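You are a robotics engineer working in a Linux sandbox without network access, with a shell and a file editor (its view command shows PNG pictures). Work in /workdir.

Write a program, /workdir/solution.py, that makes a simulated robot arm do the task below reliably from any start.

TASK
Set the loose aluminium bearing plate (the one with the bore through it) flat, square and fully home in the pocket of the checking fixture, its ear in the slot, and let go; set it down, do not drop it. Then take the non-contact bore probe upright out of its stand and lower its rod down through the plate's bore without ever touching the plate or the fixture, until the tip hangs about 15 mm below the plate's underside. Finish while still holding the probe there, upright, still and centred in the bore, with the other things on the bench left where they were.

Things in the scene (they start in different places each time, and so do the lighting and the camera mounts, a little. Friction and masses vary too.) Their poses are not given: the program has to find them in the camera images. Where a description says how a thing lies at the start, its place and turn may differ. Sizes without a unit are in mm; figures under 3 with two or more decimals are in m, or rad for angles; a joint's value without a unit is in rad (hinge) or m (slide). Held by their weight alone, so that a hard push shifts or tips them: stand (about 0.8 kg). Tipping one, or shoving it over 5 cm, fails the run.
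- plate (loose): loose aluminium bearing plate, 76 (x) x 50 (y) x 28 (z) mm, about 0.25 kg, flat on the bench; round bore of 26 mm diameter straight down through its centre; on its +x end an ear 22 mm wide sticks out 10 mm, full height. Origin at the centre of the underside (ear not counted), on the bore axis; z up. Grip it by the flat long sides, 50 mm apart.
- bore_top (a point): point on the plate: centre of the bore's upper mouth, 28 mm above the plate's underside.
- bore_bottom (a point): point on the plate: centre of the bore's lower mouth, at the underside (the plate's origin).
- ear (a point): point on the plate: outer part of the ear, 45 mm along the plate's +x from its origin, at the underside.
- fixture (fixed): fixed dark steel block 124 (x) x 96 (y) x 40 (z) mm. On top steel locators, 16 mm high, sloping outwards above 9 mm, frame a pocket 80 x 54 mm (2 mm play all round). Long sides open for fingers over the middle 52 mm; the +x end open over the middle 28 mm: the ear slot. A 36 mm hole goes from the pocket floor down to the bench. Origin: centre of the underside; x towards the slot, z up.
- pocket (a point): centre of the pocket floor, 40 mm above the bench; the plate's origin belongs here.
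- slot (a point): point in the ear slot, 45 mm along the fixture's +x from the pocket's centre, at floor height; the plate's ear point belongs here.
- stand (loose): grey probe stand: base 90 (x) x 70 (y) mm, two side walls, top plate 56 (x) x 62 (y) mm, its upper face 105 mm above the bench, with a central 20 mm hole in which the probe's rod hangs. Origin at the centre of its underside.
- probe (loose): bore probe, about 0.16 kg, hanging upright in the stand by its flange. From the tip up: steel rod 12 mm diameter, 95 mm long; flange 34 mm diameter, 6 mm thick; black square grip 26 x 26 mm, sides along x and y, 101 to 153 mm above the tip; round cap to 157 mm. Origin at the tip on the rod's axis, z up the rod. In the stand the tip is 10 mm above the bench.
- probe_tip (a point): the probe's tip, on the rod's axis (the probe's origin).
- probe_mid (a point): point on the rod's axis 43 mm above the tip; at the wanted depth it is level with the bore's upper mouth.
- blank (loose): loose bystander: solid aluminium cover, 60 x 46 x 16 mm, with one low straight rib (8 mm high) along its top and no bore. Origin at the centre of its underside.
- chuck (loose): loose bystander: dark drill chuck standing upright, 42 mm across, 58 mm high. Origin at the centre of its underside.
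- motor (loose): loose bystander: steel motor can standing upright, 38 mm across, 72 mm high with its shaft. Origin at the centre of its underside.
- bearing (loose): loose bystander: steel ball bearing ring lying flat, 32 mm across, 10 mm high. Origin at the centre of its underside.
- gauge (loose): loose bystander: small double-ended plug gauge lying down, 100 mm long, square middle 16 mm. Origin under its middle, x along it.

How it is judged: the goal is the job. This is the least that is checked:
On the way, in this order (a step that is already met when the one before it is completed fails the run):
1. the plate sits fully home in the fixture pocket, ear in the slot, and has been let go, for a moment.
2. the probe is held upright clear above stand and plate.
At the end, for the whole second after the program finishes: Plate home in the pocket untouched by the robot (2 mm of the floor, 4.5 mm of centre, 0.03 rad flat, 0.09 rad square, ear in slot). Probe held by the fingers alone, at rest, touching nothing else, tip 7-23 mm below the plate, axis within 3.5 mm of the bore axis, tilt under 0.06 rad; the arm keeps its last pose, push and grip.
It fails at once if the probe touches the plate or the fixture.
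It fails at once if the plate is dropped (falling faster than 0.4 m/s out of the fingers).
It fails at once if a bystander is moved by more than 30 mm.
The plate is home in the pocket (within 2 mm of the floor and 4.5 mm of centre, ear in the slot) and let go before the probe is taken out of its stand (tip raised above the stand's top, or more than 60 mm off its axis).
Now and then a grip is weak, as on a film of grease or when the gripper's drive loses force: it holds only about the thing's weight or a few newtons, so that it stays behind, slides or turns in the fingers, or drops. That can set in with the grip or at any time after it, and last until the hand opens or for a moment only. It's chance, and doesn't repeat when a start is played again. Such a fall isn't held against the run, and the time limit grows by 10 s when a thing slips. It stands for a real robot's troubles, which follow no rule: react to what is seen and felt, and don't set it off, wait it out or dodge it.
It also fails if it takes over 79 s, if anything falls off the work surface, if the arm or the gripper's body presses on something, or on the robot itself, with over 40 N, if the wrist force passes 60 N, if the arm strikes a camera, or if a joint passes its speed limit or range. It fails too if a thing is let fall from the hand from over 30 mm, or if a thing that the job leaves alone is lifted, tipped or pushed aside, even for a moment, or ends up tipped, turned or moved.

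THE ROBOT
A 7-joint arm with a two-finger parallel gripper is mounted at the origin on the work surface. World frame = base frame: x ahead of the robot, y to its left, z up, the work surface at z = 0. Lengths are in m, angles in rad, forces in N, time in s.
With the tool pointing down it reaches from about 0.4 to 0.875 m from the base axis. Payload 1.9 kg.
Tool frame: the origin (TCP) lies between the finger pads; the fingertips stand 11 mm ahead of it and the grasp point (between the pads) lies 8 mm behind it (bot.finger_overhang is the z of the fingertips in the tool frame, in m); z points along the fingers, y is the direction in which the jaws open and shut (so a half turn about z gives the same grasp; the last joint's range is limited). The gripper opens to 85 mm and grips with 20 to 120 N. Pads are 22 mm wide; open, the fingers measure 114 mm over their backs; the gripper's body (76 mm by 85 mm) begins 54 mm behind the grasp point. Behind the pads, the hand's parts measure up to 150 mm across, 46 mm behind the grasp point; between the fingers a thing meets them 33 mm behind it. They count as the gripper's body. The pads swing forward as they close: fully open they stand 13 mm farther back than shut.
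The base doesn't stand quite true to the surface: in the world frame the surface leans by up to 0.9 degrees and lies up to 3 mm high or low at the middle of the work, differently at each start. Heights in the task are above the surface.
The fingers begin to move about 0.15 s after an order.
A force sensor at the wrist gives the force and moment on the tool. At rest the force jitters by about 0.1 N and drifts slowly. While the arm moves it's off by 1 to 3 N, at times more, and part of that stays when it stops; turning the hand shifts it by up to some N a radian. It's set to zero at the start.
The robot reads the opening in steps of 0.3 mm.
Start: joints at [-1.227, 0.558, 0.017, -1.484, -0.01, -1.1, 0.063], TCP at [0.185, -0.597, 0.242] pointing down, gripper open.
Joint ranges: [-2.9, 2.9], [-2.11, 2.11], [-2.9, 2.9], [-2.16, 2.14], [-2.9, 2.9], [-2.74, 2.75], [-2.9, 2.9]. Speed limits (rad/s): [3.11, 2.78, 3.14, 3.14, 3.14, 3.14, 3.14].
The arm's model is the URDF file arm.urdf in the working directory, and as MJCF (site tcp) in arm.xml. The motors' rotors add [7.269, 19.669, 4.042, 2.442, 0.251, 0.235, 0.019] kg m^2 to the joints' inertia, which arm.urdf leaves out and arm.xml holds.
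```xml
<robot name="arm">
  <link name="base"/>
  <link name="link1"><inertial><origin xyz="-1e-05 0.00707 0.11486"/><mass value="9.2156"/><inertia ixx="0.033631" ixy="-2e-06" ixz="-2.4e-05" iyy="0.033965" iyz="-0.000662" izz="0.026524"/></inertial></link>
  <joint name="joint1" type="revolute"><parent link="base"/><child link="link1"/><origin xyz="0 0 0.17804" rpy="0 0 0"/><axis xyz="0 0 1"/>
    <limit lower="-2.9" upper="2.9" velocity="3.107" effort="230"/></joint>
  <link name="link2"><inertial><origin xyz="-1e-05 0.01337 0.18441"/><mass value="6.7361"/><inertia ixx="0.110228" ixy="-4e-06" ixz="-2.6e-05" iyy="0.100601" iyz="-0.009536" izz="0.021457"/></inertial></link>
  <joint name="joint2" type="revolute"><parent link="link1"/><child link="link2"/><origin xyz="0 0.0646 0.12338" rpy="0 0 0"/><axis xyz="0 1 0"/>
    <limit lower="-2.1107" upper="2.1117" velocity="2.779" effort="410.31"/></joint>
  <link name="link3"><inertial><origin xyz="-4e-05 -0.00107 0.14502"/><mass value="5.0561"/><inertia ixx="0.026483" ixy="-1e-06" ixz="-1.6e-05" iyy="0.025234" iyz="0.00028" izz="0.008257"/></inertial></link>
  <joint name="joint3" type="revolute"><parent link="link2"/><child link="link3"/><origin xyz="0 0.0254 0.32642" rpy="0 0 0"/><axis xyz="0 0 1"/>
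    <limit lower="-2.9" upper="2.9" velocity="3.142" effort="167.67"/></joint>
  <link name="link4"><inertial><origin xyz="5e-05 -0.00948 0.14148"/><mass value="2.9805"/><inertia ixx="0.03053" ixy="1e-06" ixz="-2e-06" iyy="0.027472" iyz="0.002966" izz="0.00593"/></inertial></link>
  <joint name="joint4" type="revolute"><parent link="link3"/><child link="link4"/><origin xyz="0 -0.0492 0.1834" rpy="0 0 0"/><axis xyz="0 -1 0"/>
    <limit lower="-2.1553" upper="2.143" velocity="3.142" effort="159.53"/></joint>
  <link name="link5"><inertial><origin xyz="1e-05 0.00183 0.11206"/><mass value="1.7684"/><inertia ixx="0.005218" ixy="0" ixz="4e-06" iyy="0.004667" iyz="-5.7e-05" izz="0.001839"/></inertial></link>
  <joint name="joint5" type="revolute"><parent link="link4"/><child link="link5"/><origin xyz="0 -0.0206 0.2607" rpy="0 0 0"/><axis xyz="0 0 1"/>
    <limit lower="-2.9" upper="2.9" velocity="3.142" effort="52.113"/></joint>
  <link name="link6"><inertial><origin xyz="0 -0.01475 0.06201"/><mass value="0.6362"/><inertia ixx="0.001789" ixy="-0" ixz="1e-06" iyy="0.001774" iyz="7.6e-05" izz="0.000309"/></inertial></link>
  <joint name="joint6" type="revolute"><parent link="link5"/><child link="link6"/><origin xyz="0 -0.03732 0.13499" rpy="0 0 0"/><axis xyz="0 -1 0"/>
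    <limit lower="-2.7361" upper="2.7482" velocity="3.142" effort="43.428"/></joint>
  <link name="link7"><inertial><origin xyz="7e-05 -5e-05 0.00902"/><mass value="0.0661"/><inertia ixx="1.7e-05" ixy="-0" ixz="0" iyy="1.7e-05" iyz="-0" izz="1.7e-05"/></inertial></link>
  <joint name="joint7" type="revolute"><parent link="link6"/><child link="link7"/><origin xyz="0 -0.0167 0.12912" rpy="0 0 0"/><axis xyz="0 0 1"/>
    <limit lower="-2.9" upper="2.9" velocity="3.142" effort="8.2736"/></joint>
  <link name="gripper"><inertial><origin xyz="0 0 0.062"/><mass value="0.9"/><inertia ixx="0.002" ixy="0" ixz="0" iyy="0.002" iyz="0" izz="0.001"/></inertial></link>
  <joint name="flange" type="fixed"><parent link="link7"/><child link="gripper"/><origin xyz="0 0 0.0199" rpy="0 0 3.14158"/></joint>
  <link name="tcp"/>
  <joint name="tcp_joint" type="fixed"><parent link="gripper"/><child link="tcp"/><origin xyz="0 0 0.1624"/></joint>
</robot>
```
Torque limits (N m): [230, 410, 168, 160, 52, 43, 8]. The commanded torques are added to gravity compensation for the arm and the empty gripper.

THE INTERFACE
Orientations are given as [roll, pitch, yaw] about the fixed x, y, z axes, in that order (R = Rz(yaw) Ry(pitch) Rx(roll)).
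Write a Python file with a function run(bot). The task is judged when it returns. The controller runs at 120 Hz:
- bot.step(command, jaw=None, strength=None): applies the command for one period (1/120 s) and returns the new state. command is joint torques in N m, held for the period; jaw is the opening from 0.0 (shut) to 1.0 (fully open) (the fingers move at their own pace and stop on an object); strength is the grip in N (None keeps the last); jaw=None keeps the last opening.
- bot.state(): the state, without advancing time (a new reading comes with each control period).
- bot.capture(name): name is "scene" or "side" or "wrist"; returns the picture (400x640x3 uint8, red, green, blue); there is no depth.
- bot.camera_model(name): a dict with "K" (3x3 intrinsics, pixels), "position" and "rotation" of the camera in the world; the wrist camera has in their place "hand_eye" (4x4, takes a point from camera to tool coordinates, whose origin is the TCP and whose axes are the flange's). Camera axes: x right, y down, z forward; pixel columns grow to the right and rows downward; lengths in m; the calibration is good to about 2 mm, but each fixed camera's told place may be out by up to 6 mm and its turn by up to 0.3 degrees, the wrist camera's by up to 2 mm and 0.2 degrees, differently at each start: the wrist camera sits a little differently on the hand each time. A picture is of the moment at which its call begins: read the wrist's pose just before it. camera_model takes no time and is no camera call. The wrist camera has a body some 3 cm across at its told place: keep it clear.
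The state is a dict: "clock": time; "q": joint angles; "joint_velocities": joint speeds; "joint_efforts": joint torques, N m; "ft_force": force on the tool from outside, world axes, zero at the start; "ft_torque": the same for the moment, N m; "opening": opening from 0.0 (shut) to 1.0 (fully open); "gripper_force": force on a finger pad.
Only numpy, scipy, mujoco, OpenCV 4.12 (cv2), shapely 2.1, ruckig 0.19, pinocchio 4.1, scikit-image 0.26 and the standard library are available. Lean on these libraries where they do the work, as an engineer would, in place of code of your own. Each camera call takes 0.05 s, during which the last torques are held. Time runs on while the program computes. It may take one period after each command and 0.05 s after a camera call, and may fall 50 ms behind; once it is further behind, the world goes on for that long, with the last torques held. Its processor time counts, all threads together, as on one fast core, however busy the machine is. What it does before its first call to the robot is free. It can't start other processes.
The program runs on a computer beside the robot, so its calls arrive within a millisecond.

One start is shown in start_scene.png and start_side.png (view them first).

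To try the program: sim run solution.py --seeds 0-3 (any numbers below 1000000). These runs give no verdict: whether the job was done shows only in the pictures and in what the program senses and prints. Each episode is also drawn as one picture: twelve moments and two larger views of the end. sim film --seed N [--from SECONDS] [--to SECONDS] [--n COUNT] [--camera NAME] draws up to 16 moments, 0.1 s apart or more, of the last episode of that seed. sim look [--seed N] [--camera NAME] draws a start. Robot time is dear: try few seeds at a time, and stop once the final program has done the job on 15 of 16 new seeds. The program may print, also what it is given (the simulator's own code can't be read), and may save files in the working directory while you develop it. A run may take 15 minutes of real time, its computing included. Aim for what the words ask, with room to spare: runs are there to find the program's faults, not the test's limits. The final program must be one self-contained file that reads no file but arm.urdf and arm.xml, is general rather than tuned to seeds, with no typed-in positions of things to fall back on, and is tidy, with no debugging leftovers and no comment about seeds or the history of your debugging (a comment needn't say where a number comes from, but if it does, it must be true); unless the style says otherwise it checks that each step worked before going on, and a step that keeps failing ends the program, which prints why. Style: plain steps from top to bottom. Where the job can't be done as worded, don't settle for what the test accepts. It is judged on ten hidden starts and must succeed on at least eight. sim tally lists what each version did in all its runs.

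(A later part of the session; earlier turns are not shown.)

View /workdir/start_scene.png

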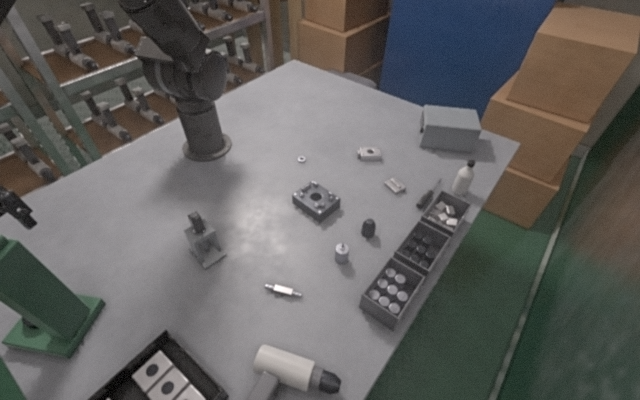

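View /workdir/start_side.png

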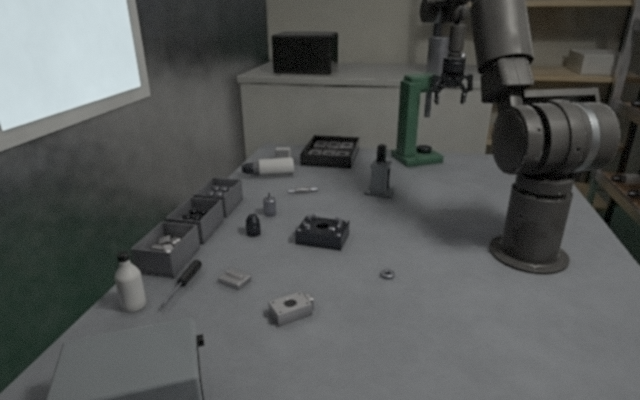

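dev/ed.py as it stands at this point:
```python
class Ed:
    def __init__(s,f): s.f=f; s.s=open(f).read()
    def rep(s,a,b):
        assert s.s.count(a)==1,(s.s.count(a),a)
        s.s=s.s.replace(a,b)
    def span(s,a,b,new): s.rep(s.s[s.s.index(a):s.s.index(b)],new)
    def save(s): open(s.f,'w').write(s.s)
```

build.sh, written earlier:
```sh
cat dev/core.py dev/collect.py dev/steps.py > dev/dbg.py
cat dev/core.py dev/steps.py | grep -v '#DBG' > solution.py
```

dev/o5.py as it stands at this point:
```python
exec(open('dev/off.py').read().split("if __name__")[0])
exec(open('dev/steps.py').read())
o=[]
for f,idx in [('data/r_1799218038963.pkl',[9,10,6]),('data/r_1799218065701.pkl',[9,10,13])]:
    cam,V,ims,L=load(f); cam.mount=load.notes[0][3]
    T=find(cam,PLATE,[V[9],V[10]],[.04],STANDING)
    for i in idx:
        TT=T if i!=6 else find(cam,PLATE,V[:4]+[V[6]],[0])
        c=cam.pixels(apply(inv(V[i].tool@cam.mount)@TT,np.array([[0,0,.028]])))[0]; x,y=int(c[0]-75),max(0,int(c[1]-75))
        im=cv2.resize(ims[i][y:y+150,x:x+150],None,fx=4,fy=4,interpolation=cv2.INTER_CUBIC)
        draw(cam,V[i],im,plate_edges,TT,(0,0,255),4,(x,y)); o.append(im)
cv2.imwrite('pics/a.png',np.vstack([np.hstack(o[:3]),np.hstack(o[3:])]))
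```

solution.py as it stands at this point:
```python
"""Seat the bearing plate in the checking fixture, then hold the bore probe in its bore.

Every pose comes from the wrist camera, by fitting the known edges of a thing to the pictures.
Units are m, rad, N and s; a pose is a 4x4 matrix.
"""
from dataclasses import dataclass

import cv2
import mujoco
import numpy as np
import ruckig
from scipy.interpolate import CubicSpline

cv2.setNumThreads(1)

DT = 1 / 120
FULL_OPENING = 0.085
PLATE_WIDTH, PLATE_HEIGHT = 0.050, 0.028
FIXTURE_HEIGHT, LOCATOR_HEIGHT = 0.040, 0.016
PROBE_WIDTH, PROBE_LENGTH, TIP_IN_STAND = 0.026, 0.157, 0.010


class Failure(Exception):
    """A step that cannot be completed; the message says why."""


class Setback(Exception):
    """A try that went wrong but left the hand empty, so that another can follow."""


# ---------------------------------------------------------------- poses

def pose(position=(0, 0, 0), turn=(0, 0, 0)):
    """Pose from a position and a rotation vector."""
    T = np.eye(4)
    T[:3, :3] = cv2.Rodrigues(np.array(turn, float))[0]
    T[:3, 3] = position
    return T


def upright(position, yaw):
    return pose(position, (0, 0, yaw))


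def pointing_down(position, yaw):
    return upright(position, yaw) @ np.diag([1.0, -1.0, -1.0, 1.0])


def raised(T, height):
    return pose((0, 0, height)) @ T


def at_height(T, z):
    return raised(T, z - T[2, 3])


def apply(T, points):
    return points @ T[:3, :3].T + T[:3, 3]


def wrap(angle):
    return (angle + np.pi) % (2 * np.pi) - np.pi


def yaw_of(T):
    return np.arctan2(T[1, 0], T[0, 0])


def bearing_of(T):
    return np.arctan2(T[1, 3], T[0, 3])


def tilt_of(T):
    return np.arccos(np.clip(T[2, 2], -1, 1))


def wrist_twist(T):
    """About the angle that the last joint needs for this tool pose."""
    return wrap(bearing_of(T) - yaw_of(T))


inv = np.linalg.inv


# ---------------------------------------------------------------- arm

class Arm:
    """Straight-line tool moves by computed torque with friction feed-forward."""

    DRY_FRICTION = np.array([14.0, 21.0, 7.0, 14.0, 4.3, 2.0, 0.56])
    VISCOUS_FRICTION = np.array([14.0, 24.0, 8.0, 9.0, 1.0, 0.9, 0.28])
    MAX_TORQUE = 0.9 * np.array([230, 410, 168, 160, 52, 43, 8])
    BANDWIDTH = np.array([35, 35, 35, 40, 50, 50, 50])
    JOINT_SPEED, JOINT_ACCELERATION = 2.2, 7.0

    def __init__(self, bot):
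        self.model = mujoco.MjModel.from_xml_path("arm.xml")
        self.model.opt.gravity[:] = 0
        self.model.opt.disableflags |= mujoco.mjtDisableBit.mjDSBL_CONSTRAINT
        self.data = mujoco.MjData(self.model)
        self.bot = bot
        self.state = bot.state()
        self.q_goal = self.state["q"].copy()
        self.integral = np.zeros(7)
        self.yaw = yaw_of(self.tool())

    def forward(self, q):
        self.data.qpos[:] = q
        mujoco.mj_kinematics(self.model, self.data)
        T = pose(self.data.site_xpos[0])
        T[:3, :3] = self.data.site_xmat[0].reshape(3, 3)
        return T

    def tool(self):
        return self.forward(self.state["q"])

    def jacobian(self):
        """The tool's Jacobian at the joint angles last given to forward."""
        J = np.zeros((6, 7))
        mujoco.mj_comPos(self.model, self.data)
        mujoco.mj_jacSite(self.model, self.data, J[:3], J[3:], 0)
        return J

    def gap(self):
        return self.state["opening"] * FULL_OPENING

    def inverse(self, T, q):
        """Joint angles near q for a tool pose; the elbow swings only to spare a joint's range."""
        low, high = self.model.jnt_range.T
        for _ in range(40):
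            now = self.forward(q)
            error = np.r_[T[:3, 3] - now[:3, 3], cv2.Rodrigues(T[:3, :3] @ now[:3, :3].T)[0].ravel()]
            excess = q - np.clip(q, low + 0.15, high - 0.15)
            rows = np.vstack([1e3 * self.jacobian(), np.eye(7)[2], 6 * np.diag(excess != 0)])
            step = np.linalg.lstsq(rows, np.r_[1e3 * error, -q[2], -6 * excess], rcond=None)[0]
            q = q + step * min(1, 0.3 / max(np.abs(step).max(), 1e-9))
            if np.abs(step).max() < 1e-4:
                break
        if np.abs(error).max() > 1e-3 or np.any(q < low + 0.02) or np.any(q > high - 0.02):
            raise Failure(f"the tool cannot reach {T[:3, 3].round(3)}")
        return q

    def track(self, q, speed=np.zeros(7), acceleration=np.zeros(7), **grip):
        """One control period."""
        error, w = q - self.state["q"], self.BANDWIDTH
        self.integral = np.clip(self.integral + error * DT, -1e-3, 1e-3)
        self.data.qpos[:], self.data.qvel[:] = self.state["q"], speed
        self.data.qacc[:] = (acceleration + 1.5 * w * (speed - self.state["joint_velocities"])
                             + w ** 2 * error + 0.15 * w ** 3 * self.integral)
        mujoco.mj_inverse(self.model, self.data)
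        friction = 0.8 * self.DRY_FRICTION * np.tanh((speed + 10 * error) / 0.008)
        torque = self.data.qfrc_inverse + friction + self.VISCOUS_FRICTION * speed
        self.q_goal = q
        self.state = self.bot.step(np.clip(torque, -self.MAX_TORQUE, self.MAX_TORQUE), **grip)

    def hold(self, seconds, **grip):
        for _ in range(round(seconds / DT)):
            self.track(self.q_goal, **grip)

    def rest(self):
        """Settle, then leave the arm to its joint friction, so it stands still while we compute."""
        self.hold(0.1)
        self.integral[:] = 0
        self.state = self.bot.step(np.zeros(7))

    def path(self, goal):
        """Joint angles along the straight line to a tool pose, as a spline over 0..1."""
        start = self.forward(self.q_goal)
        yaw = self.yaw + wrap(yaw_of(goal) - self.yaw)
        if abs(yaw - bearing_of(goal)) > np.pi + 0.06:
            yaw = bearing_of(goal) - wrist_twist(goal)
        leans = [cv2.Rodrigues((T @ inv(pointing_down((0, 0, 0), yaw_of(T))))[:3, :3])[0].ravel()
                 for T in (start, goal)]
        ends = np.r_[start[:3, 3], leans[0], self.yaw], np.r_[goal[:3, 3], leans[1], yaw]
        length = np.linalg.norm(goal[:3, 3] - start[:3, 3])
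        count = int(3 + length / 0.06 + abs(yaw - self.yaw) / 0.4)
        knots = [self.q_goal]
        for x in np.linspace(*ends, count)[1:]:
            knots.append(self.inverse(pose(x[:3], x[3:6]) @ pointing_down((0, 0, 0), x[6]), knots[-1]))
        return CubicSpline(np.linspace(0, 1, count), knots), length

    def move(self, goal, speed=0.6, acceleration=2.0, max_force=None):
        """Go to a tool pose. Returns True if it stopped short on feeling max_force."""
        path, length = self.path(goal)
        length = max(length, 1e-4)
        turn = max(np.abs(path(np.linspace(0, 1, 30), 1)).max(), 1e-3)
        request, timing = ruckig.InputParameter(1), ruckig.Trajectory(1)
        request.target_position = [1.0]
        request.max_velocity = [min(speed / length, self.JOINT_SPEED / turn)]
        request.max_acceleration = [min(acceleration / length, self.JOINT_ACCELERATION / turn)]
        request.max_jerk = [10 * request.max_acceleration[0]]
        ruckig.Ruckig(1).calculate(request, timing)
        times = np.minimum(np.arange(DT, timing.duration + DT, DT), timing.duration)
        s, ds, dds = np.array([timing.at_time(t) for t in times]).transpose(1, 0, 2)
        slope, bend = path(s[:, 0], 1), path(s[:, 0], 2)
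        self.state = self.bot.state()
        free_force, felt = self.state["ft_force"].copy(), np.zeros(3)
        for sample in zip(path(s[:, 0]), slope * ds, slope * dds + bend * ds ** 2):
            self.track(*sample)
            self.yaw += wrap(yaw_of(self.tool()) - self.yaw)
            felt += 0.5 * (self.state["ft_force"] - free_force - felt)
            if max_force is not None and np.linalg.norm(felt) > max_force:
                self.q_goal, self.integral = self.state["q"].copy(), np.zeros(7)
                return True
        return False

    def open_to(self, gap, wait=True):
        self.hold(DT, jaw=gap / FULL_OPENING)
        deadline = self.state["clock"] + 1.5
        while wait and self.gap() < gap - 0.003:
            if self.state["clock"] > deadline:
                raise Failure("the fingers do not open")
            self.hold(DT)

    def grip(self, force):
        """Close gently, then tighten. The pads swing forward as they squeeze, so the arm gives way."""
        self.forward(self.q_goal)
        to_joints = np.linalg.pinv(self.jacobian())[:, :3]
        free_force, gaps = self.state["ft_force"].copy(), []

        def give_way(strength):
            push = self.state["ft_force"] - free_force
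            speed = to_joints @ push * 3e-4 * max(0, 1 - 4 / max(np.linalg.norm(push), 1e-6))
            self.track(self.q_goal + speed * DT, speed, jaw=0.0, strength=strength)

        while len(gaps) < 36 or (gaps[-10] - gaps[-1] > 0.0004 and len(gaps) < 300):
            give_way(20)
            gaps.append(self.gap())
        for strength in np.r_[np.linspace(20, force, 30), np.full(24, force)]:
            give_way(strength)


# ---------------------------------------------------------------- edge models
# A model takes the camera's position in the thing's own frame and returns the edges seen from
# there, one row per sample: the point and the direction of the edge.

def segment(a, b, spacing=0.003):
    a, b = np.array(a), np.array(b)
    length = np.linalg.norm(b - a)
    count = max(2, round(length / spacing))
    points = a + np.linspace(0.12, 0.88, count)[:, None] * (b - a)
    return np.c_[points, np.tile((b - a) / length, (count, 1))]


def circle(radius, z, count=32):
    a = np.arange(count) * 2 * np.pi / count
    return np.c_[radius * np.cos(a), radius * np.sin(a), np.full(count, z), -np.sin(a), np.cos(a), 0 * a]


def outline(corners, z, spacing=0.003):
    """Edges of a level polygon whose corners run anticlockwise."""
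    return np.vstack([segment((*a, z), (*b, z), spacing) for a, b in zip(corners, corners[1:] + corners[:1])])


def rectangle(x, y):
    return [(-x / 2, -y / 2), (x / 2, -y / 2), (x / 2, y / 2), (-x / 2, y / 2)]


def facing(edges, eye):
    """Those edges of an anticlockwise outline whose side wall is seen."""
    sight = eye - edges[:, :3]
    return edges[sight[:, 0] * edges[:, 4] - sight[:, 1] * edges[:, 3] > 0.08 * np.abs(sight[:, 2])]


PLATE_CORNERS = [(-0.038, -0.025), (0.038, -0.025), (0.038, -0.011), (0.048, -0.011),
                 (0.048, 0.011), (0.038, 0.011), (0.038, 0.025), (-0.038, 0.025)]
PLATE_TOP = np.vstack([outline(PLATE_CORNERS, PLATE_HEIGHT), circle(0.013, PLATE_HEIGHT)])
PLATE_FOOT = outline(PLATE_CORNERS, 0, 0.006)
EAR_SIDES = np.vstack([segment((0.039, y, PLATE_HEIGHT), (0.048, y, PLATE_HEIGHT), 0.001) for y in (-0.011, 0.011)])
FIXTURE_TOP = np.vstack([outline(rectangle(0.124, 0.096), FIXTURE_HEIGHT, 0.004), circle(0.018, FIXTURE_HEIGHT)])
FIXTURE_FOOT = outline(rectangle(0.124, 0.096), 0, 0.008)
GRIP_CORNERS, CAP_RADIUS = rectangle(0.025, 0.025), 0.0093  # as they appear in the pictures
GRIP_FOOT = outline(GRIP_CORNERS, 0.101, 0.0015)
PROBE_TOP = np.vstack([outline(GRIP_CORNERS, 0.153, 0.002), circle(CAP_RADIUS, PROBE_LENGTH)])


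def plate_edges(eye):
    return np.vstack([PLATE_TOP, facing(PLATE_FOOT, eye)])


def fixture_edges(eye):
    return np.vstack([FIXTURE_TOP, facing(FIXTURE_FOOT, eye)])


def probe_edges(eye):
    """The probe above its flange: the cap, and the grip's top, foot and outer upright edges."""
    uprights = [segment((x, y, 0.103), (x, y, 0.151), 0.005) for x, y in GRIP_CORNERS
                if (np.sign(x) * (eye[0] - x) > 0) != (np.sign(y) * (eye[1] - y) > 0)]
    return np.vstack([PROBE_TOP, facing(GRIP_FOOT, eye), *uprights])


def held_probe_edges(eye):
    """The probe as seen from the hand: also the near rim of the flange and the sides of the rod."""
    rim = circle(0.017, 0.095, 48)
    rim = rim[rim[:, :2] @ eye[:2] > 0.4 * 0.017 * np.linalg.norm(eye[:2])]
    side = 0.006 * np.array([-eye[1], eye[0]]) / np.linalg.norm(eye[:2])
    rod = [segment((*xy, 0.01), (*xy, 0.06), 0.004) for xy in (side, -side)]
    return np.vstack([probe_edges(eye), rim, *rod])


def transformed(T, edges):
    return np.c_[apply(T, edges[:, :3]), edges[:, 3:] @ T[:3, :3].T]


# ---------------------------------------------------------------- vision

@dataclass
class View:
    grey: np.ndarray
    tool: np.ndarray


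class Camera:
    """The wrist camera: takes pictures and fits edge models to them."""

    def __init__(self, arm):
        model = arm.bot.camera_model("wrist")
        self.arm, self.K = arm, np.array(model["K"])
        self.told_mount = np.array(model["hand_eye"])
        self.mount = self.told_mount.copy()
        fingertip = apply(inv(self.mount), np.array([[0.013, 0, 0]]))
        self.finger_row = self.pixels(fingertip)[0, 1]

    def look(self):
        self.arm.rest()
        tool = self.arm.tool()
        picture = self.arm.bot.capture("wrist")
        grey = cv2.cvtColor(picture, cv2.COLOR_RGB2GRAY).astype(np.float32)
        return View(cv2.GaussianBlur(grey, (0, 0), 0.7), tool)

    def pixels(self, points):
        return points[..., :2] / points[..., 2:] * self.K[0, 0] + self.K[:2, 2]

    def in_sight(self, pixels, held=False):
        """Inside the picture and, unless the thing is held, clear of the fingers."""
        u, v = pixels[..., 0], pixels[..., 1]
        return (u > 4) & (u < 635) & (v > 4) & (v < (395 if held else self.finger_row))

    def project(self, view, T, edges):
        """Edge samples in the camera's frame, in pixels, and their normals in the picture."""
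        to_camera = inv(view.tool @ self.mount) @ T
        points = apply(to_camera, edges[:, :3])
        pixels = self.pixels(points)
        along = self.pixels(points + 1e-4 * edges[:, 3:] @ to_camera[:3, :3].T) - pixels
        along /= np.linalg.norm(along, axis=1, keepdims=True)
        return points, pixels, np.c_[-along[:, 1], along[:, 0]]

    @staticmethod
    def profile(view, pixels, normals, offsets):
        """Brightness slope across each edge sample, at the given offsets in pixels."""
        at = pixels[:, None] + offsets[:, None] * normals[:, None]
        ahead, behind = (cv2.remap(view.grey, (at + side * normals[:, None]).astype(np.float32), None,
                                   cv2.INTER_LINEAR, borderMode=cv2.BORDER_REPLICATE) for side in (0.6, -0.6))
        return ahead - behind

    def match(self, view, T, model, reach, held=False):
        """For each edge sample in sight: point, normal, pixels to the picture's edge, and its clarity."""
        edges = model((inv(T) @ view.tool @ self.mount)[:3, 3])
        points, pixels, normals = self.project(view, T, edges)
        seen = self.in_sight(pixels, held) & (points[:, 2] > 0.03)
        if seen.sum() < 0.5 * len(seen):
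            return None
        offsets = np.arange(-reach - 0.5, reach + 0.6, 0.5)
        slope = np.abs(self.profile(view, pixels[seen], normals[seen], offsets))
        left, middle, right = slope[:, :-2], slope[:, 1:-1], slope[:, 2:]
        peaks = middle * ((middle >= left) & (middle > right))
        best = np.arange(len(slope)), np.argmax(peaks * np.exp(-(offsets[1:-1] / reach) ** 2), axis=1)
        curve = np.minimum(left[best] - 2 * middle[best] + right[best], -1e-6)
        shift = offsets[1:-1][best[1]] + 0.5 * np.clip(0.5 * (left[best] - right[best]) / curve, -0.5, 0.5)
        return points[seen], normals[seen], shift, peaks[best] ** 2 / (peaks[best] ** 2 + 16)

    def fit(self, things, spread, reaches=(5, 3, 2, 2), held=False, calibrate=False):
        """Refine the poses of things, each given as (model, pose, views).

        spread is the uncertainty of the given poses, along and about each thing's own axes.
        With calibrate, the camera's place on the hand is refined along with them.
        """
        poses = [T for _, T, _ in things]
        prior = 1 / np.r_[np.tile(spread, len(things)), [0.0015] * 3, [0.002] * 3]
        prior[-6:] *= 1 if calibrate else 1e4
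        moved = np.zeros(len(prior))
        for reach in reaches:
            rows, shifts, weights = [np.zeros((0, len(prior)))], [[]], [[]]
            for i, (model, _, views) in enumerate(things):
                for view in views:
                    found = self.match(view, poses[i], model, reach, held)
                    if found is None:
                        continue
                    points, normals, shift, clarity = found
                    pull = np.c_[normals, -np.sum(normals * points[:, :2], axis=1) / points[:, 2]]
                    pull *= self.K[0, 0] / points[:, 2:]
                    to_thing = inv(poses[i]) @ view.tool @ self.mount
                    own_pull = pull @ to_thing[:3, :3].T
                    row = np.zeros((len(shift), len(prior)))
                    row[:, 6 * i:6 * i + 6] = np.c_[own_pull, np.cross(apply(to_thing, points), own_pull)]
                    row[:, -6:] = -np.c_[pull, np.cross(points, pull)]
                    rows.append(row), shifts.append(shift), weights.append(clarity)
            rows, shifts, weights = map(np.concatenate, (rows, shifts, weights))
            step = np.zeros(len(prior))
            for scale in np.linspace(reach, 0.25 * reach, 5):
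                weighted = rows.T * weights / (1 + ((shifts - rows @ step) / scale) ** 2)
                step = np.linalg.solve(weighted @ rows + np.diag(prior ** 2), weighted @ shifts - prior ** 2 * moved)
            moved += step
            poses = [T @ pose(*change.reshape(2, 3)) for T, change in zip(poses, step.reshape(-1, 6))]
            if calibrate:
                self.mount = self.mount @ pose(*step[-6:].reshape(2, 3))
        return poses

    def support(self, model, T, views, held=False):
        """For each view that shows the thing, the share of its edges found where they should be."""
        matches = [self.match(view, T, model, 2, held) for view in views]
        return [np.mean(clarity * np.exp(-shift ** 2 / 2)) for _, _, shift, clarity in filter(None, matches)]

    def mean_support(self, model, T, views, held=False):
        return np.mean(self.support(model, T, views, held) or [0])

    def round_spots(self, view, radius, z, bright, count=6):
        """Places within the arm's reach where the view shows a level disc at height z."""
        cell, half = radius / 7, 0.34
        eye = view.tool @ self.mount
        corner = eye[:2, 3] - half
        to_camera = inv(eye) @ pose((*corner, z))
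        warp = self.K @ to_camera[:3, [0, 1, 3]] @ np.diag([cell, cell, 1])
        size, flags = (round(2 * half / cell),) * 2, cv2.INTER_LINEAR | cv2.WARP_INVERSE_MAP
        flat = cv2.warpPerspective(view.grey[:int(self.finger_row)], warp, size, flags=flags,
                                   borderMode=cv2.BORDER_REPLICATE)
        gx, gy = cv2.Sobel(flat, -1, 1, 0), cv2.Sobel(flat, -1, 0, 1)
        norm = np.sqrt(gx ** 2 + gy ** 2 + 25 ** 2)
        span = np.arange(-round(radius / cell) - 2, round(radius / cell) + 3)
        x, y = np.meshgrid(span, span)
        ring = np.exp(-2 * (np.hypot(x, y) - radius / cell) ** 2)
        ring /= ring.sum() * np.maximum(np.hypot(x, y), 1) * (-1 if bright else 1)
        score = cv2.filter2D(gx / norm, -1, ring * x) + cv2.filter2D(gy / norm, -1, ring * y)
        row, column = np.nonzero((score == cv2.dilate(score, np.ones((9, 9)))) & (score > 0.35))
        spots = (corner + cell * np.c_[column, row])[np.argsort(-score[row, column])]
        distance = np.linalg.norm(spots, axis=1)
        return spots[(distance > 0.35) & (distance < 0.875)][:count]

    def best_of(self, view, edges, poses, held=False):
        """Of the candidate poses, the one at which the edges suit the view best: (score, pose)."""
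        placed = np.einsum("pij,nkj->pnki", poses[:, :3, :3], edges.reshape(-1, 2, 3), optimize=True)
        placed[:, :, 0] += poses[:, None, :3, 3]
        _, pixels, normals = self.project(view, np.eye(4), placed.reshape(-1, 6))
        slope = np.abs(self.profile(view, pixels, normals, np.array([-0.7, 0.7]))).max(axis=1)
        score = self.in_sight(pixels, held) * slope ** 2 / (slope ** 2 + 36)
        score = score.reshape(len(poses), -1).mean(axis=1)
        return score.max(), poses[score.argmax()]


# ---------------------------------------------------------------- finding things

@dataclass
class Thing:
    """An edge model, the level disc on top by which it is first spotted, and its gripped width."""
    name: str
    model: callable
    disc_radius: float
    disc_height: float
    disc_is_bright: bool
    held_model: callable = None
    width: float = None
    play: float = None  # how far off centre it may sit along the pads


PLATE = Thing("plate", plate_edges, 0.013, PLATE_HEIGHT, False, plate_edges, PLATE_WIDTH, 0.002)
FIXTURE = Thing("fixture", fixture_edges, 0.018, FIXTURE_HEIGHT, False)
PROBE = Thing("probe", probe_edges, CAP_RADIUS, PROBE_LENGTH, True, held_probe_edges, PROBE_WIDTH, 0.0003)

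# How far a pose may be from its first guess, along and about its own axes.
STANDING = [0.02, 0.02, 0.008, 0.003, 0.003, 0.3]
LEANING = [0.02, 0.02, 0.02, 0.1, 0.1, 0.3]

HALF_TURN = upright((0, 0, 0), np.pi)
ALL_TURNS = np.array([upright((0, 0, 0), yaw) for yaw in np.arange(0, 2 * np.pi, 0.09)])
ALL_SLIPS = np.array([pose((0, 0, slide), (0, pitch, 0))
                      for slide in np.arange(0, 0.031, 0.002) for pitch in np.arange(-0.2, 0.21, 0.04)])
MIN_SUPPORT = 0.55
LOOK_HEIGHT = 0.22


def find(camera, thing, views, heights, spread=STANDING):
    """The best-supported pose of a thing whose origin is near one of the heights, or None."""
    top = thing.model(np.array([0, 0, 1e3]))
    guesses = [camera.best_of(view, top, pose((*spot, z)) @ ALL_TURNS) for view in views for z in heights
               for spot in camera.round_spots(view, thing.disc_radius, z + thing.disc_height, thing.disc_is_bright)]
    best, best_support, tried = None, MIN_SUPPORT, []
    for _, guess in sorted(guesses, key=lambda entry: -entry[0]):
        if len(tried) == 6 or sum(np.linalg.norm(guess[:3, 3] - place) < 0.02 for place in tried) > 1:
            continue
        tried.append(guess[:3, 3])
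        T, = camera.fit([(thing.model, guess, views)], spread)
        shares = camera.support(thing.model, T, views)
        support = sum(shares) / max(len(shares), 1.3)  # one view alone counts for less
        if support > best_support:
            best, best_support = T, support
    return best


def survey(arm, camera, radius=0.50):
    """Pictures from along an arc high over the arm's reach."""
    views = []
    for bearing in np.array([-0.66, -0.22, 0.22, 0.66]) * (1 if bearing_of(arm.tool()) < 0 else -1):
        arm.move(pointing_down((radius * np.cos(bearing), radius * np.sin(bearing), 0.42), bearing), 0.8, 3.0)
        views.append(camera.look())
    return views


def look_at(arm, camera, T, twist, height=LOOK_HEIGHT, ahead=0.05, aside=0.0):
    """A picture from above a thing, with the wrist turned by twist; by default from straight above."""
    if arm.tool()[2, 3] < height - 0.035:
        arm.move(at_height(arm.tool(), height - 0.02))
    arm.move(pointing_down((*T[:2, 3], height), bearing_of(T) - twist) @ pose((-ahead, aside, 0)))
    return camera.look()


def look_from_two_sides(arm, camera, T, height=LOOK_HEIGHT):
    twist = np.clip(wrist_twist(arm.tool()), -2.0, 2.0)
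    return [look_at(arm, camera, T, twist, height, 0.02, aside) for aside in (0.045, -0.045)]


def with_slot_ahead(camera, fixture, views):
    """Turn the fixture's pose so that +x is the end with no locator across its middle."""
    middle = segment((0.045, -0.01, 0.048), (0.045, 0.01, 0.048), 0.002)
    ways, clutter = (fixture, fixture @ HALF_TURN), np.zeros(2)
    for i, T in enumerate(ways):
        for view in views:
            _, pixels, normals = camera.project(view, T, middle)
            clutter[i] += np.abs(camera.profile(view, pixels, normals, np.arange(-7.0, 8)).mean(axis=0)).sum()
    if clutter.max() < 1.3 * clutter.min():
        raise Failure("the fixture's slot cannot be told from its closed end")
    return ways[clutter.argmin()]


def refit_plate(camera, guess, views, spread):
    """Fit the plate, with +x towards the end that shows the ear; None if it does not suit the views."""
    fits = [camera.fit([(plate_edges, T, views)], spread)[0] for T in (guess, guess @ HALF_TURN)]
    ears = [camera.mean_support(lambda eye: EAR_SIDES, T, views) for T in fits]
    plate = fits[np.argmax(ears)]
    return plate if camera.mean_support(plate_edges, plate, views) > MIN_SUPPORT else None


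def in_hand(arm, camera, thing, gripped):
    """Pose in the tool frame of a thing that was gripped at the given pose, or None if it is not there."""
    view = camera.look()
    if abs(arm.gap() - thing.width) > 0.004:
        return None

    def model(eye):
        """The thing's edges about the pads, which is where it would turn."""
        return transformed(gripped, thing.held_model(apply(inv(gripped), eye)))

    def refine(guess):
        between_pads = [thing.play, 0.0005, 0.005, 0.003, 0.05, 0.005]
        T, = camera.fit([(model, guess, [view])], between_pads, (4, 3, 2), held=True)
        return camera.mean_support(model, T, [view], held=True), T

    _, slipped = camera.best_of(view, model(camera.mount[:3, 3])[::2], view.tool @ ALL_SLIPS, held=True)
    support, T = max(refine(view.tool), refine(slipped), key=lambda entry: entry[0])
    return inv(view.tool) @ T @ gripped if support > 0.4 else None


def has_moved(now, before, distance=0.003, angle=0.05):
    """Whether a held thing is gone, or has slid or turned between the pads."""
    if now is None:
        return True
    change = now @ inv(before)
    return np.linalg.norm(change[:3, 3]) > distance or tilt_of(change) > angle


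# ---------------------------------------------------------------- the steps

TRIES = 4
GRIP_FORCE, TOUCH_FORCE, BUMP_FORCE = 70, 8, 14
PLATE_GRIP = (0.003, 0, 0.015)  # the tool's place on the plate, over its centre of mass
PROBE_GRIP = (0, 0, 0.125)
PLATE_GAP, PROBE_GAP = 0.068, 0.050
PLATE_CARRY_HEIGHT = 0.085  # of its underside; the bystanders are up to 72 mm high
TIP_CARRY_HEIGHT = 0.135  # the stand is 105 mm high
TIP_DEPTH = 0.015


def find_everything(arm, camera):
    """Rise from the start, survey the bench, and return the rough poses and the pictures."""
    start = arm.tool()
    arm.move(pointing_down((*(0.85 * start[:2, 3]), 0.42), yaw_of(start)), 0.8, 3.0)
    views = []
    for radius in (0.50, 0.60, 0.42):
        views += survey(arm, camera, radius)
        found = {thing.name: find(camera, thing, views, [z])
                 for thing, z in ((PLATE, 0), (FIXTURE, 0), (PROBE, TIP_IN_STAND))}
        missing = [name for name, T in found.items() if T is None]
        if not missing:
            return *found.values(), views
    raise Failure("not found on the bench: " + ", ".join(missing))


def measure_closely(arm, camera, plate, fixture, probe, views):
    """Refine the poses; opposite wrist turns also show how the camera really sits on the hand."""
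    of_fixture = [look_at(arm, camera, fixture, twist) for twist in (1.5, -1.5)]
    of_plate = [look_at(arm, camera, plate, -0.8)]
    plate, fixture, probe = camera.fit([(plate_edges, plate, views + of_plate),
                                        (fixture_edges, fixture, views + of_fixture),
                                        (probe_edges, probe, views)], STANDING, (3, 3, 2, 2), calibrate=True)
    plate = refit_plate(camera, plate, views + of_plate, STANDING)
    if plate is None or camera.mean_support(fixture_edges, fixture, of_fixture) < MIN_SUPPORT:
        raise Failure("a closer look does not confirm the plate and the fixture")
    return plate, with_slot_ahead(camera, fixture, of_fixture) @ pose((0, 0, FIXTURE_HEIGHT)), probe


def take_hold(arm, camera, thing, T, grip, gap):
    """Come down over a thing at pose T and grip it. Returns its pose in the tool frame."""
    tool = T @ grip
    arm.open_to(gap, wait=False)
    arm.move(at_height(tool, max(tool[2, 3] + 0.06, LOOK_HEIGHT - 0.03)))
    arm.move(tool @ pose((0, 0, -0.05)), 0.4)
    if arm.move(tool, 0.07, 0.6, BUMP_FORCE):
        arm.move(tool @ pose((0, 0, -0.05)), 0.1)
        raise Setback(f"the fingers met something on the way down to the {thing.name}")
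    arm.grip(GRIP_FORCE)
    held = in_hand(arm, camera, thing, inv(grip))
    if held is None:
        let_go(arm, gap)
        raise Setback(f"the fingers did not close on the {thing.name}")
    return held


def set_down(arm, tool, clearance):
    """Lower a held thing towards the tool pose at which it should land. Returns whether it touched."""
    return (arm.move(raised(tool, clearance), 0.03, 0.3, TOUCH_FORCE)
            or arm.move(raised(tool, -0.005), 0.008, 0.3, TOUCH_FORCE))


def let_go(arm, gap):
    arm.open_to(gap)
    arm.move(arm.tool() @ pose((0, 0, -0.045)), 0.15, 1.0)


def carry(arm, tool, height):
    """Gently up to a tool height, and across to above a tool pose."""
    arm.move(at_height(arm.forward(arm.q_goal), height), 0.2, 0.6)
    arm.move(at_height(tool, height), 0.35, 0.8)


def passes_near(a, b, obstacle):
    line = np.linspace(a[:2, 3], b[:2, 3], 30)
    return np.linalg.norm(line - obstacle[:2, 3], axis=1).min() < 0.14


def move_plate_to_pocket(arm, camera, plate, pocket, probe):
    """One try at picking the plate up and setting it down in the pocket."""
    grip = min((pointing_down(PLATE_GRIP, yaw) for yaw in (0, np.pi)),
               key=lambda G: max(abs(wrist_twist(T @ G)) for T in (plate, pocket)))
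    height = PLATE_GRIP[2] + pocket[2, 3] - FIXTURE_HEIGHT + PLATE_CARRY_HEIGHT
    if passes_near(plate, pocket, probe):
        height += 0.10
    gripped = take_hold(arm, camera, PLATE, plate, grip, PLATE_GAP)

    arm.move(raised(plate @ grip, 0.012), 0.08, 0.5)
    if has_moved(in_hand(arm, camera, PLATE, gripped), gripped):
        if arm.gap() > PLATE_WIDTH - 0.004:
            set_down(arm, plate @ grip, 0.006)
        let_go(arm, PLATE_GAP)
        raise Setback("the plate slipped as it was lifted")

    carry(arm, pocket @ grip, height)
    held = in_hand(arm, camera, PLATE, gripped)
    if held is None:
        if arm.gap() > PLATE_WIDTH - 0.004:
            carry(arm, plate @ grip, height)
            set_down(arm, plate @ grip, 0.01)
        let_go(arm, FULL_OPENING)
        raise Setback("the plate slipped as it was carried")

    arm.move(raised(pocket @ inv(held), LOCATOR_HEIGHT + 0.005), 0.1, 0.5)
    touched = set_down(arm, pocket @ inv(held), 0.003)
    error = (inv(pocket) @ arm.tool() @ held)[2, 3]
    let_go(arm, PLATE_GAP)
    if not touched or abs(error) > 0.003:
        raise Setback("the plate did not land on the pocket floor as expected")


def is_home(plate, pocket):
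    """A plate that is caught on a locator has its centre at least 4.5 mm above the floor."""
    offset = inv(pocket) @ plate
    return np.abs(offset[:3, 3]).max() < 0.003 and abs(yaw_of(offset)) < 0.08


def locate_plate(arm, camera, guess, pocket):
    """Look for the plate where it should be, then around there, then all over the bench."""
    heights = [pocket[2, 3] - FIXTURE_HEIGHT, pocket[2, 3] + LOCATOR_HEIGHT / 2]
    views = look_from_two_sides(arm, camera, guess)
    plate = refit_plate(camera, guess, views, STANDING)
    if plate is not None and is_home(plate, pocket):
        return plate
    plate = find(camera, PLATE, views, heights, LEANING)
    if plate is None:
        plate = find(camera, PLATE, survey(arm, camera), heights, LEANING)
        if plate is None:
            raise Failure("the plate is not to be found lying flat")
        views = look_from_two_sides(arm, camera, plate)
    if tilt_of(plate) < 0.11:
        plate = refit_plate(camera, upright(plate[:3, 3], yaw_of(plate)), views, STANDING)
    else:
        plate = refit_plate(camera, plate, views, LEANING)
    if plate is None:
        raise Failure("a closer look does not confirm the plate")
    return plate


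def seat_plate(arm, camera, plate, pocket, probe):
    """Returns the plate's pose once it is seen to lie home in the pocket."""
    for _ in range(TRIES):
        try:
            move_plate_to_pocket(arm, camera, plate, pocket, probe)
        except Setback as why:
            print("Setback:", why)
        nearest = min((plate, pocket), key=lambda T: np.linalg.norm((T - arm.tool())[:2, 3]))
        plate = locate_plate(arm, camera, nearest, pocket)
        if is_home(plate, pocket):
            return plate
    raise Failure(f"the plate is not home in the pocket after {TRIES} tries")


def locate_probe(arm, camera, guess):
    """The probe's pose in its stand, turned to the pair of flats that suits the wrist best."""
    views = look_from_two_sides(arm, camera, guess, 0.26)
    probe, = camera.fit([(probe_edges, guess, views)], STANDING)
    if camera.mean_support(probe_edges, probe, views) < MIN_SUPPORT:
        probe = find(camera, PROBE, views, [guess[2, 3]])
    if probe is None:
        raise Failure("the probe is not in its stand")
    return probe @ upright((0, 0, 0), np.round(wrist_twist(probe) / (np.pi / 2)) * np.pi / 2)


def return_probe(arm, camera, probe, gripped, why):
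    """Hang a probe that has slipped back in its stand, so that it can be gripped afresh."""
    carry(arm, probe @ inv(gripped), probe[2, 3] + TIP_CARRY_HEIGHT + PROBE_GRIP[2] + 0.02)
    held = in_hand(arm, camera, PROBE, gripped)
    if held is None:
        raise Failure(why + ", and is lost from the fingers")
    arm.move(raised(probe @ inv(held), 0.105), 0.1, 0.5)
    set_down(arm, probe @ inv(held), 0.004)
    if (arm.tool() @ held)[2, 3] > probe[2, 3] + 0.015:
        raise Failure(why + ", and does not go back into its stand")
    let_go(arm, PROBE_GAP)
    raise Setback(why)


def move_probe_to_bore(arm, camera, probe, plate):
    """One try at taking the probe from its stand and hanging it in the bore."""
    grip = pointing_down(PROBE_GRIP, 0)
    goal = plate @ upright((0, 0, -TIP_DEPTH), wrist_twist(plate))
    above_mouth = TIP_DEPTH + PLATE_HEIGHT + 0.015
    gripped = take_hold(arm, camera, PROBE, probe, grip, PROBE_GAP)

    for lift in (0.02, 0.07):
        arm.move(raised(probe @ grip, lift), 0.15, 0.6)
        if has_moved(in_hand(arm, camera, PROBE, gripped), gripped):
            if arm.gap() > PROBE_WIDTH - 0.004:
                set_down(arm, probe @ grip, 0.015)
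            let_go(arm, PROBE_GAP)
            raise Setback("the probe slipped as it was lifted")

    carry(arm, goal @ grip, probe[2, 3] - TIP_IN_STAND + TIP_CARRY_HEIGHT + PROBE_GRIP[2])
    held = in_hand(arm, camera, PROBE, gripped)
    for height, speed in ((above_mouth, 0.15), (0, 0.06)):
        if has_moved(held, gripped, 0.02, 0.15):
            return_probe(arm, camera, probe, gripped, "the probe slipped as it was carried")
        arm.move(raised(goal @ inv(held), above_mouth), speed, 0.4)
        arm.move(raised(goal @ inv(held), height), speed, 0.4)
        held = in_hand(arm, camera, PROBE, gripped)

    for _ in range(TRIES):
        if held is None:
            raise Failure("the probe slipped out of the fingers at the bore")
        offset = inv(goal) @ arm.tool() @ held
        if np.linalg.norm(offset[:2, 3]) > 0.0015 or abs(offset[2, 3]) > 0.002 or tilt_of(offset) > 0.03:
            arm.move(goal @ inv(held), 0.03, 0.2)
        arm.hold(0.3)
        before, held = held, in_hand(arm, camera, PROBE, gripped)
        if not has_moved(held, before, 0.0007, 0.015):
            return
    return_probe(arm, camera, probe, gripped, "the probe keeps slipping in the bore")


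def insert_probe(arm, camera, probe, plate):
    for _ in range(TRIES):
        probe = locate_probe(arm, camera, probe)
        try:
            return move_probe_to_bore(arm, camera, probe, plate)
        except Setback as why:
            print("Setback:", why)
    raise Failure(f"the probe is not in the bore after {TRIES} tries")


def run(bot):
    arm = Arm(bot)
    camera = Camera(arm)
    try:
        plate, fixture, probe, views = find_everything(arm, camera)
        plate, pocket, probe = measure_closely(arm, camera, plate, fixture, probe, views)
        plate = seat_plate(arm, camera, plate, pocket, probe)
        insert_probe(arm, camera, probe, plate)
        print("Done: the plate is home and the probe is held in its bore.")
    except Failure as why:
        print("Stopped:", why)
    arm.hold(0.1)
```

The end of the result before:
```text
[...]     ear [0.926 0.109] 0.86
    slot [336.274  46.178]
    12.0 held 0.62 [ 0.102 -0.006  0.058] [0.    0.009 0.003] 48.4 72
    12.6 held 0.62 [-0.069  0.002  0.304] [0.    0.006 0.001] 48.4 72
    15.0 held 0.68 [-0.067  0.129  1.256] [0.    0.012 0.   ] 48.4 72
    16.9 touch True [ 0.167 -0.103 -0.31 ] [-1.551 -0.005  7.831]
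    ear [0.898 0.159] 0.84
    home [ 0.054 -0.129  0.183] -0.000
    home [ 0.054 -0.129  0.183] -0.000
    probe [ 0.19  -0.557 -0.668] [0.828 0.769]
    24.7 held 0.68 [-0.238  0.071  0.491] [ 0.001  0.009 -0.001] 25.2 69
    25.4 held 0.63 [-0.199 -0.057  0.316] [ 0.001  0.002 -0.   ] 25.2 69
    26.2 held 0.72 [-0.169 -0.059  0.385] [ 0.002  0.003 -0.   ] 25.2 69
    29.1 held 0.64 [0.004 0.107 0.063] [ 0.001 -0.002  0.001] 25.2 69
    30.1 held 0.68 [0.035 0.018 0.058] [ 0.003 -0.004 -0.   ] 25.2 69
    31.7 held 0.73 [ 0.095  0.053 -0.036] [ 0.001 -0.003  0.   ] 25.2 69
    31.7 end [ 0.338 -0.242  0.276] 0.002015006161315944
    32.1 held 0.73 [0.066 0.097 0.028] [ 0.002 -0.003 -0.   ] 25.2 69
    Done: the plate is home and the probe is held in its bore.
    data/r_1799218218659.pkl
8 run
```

```bash
cd /workdir; python - <<'E'
import sys; sys.path.insert(0,'dev'); from ed import Ed
e=Ed('dev/steps.py')
e.rep('def survey(arm, camera, radius=0.50):','def survey(arm, camera, radius=0.53):')
e.rep('radius * np.sin(bearing), 0.42), bearing), 0.8, 3.0)','radius * np.sin(bearing), SURVEY_HEIGHT), bearing), 0.8, 3.0)')
e.rep('LOOK_HEIGHT = 0.22','SURVEY_HEIGHT, LOOK_HEIGHT = 0.45, 0.22')
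e.rep('start[:2, 3]), 0.42), yaw_of','start[:2, 3]), SURVEY_HEIGHT), yaw_of')
e.rep('(0.50, 0.60, 0.42)','(0.53, 0.63, 0.45)')
e.rep('''    views = []
    for bearing in np''','''    views = []
    arm.move(at_height(arm.tool(), max(arm.tool()[2, 3], LOOK_HEIGHT)))
    for bearing in np''')
e.rep('''    if abs(arm.gap() - thing.width) > 0.004:
        print('%.1f gap''','''    if not is_between_pads(arm, thing):
        print('%.1f gap''')
e.rep('def in_hand(','''def is_between_pads(arm, thing):
    return abs(arm.gap() - thing.width) < 0.004


def in_hand(''')
e.rep('''    if held is None:
        let_go(arm, gap)
        raise Setback(f"the fingers did not close on the {thing.name}")
''','''    if held is None or grip_is_weak(arm):
        let_go(arm, gap)
        raise Setback(f"the fingers have no firm hold on the {thing.name}")
''')
e.rep('def take_hold(','''def grip_is_weak(arm):
    return arm.state["gripper_force"] < 0.3 * GRIP_FORCE


def take_hold(''')
e.rep('''    arm.move(at_height(tool, max(tool[2, 3] + 0.06, LOOK_HEIGHT - 0.03)))
    arm.move(tool @ pose((0, 0, -0.05)), 0.4)
''','''    arm.move(at_height(tool, max(tool[2, 3] + 0.06, LOOK_HEIGHT - 0.03)))
    arm.move(tool @ pose((0, 0, -0.05)), 0.4)
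    arm.open_to(gap)
''')
e.span('def set_down','def let_go','''def set_down(arm, tool, clearance=0.003):
    """Lower a held thing until it is felt to land, which should be at this tool pose."""
    if not arm.move(raised(tool, clearance), 0.035, 0.3, TOUCH_FORCE):
        arm.move(raised(tool, -0.004), 0.008, 0.3, TOUCH_FORCE)


''')
e.span('def move_plate_to_pocket','def is_home','''def move_plate_to_pocket(arm, camera, plate, pocket, probe):
    """One try at picking the plate up and setting it down in the pocket."""
    grip = min((pointing_down(PLATE_GRIP, yaw) for yaw in (0, np.pi)),
               key=lambda G: max(abs(wrist_twist(T @ G)) for T in (plate, pocket)))
    height = pocket[2, 3] - FIXTURE_HEIGHT + PLATE_CARRY_HEIGHT + PLATE_GRIP[2]
    if passes_near(plate, pocket, probe):
        height += 0.10
    gripped = take_hold(arm, camera, PLATE, plate, grip, PLATE_GAP)

    # Lift it a little and see that it came along.
    arm.move(raised(plate @ grip, 0.012), 0.08, 0.5)
    if has_moved(in_hand(arm, camera, PLATE, gripped), gripped) or grip_is_weak(arm):
        if is_between_pads(arm, PLATE):
            set_down(arm, plate @ grip, 0.010)
        let_go(arm, PLATE_GAP)
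        raise Setback("the plate slipped as it was lifted")

    # Lower it into the pocket, allowing for how it sits in the fingers; let go only on the floor.
    carry(arm, pocket @ grip, height)
    held = in_hand(arm, camera, PLATE, gripped)
    for _ in range(2):
        if has_moved(held, gripped, 0.02, 0.25):
            break
        arm.move(raised(pocket @ inv(held), LOCATOR_HEIGHT + 0.005), 0.1, 0.5)
        set_down(arm, pocket @ inv(held))
        held = in_hand(arm, camera, PLATE, gripped)
        if held is not None and is_home(arm.tool() @ held, pocket):
            let_go(arm, PLATE_GAP)
            return

    # It did not go in: put it back where it was, unless it has already fallen.
    if is_between_pads(arm, PLATE):
        carry(arm, plate @ grip, height)
        set_down(arm, plate @ inv(gripped if held is None else held), 0.010)
    let_go(arm, PLATE_GAP)
    raise Setback("the plate slipped or caught on its way into the pocket")


''')
e.span('def return_probe','def insert_probe','''def return_probe(arm, camera, probe, gripped):
    """Hang a probe that has slipped back in its stand and let go, so that it can be gripped afresh."""
    held = in_hand(arm, camera, PROBE, gripped)
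    if held is not None and np.linalg.norm((arm.tool() @ held - probe)[:2, 3]) > 0.03:
        carry(arm, probe @ inv(held), (probe @ inv(held))[2, 3] + PROBE_LIFT)
        held = in_hand(arm, camera, PROBE, gripped)
    if held is not None:
        arm.move(at_height(probe @ inv(held), arm.tool()[2, 3]), 0.05, 0.3)
        set_down(arm, probe @ inv(held), 0.005)
    if is_between_pads(arm, PROBE) and (held is None or (arm.tool() @ held - probe)[2, 3] > 0.025):
        raise Failure("the probe has slipped and cannot be hung back in its stand")
    let_go(arm, PROBE_GAP)


def move_probe_to_bore(arm, camera, probe, plate):
    """One try at taking the probe from its stand and hanging it in the bore."""
    grip = pointing_down(PROBE_GRIP, 0)
    goal = plate @ upright((0, 0, -TIP_DEPTH), wrist_twist(plate))
    over_bore = raised(goal, TIP_DEPTH + PLATE_HEIGHT + 0.025)
    gripped = take_hold(arm, camera, PROBE, probe, grip, PROBE_GAP)

    def start_over(why):
        return_probe(arm, camera, probe, gripped)
        raise Setback(why)

    # Draw it out of the stand, seeing on the way and at the top that it came along.
    for lift in (0.02, PROBE_LIFT):
        arm.move(raised(probe @ grip, lift), 0.15, 0.6)
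        if has_moved(in_hand(arm, camera, PROBE, gripped), gripped) or grip_is_weak(arm):
            start_over("the probe slipped as it was lifted")

    # Bring the tip over the bore, and go in only if the probe sits firmly.
    carry(arm, goal @ grip, (probe @ grip)[2, 3] + PROBE_LIFT)
    held = in_hand(arm, camera, PROBE, gripped)
    if has_moved(held, gripped, 0.02, 0.15):
        start_over("the probe slipped as it was carried")
    arm.move(over_bore @ inv(held), 0.15, 0.4)
    before, held = held, in_hand(arm, camera, PROBE, gripped)
    if has_moved(held, before, 0.002, 0.03) or grip_is_weak(arm):
        start_over("the probe is slipping above the bore")
    arm.move(over_bore @ inv(held), 0.05, 0.4)
    arm.move(goal @ inv(held), 0.08, 0.4)

    # Finish once two pictures show it still, centred, upright and at depth.
    held = in_hand(arm, camera, PROBE, gripped)
    for _ in range(3):
        if held is None:
            break
        if not is_in_bore(arm.tool() @ held, goal):
            arm.move(goal @ inv(held), 0.03, 0.2)
        arm.hold(0.3)
        before, held = held, in_hand(arm, camera, PROBE, gripped)
        if not has_moved(held, before, 0.0007, 0.015) and is_in_bore(arm.tool() @ held, goal):
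            return
    start_over("the probe does not stay put in the bore")


def is_in_bore(probe, goal):
    offset = inv(goal) @ probe
    print('end', offset[:3,3]*1e3, '%.3f'%tilt_of(offset)) #DBG
    return np.linalg.norm(offset[:2, 3]) < 0.002 and abs(offset[2, 3]) < 0.003 and tilt_of(offset) < 0.03


''')
e.rep('TIP_CARRY_HEIGHT = 0.135  # the stand is 105 mm high','PROBE_LIFT = 0.125  # brings the tip 30 mm above the stand')
e.rep('''def seat_plate''','''def seat_plate''')
e.save()
E
sh dev/build.sh
cat > dev/kin.py <<'E'
exec(open('solution.py').read())
class B:
    def state(s): return {'q':np.array([0,.558,0,-1.484,0,-1.1,0])}
rng=np.random.default_rng(0); bad=0; worst=0
def go(a,T):
    global worst
    p,_=a.path(T); Q=p(np.linspace(0,1,60))
    for q in Q: a.yaw+=wrap(yaw_of(a.forward(q))-a.yaw)
    lo,hi=a.model.jnt_range.T; worst=max(worst,(Q-hi+1).max(),(lo-Q+1).max()); a.q_goal=Q[-1]; return np.abs(Q[:,2]).max()
for i in range(300):
    a=Arm(B()); r,b=rng.uniform(.44,.72),rng.choice([-1,1])*rng.uniform(.3,.8); r2,b2=rng.uniform(.44,.68),rng.uniform(-.3,.3)
    t1=rng.uniform(-.3,.3) if i%2 else rng.uniform(-3.14,3.14); t2=np.pi+rng.uniform(-.3,.3) if i%2 else rng.uniform(-3.14,3.14)
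    plate=upright((r*np.cos(b),r*np.sin(b),-.005),b+t1); pocket=upright((r2*np.cos(b2),r2*np.sin(b2),.04),b2+t2)
    grip=min((pointing_down(PLATE_GRIP,y) for y in (0,np.pi)),key=lambda G:max(abs(wrist_twist(T@G)) for T in (plate,pocket)))
    look=lambda T,tw,ah=.05,s=0: pointing_down((*T[:2,3],.22),bearing_of(T)-tw)@pose((-ah,s,0))
    try:
        for k,T in enumerate([look(pocket,1.5),look(pocket,-1.5),look(plate,-.8),at_height(plate@grip,.19),plate@grip,at_height(plate@grip,.1),at_height(pocket@grip,.1),pocket@grip,at_height(pocket@grip,.2)]): e=go(a,T)
        tw=np.clip(wrist_twist(T),-2,2); k=10
        for s in (.045,-.045): go(a,look(pocket,tw,.02,s))
    except Failure as w: bad+=1; print(k,'%.2f %.2f'%(r,r2),'%.2f %.2f'%(wrist_twist(plate@grip),wrist_twist(pocket@grip)),w,a.q_goal.round(2))
print(bad,1-worst)
E
python dev/kin.py | tail -30
python - <<'E'
import pickle,glob,numpy as np
for f in sorted(glob.glob('/workdir/data/r_*')):
    L=pickle.load(open(f,'rb'))[2]; g=L[:,29]; k=(g>0.5)&(g<15); print(f[-10:],k.sum(),end=' | ')
E
```

```text
4 0.44 0.46 -3.01 -0.12 the tool cannot reach [ 0.395 -0.207  0.118] [-0.62  0.29  0.26 -2.09 -0.11 -0.77 -2.82]
6 0.47 0.44 -0.21 -2.92 the tool cannot reach [0.432 0.065 0.1  ] [-0.38  0.54 -0.07 -2.01  0.07 -0.59 -0.2 ]
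4 0.44 0.54 -2.89 -0.17 the tool cannot reach [ 0.402 -0.193  0.046] [-0.43  0.32  0.07 -2.05 -0.03 -0.78 -2.78]
7 0.45 0.46 -0.03 -2.95 the tool cannot reach [ 0.436 -0.122  0.055] [-0.27  0.48  0.09 -2.12 -0.08 -0.54 -2.79]
7 0.44 0.45 -0.17 -2.88 the tool cannot reach [0.442 0.02  0.055] [ 0.11  0.48  0.02 -2.12 -0.02 -0.53 -2.79]
7 0.71 0.46 -0.10 -3.03 the tool cannot reach [0.456 0.029 0.078] [-0.    0.47  0.18 -2.13 -0.16 -0.55 -2.8 ]
6 0.021472771620741682
809640.pkl 2 | 811866.pkl 1 | 021003.pkl 2 | 021360.pkl 2 | 038963.pkl 8 | 065701.pkl 5 | 165021.pkl 2 | 165346.pkl 2 | 165458.pkl 2 | 179820.pkl 334 | 204117.pkl 2 | 204685.pkl 2 | 213515.pkl 2 | 218659.pkl 3 |
```

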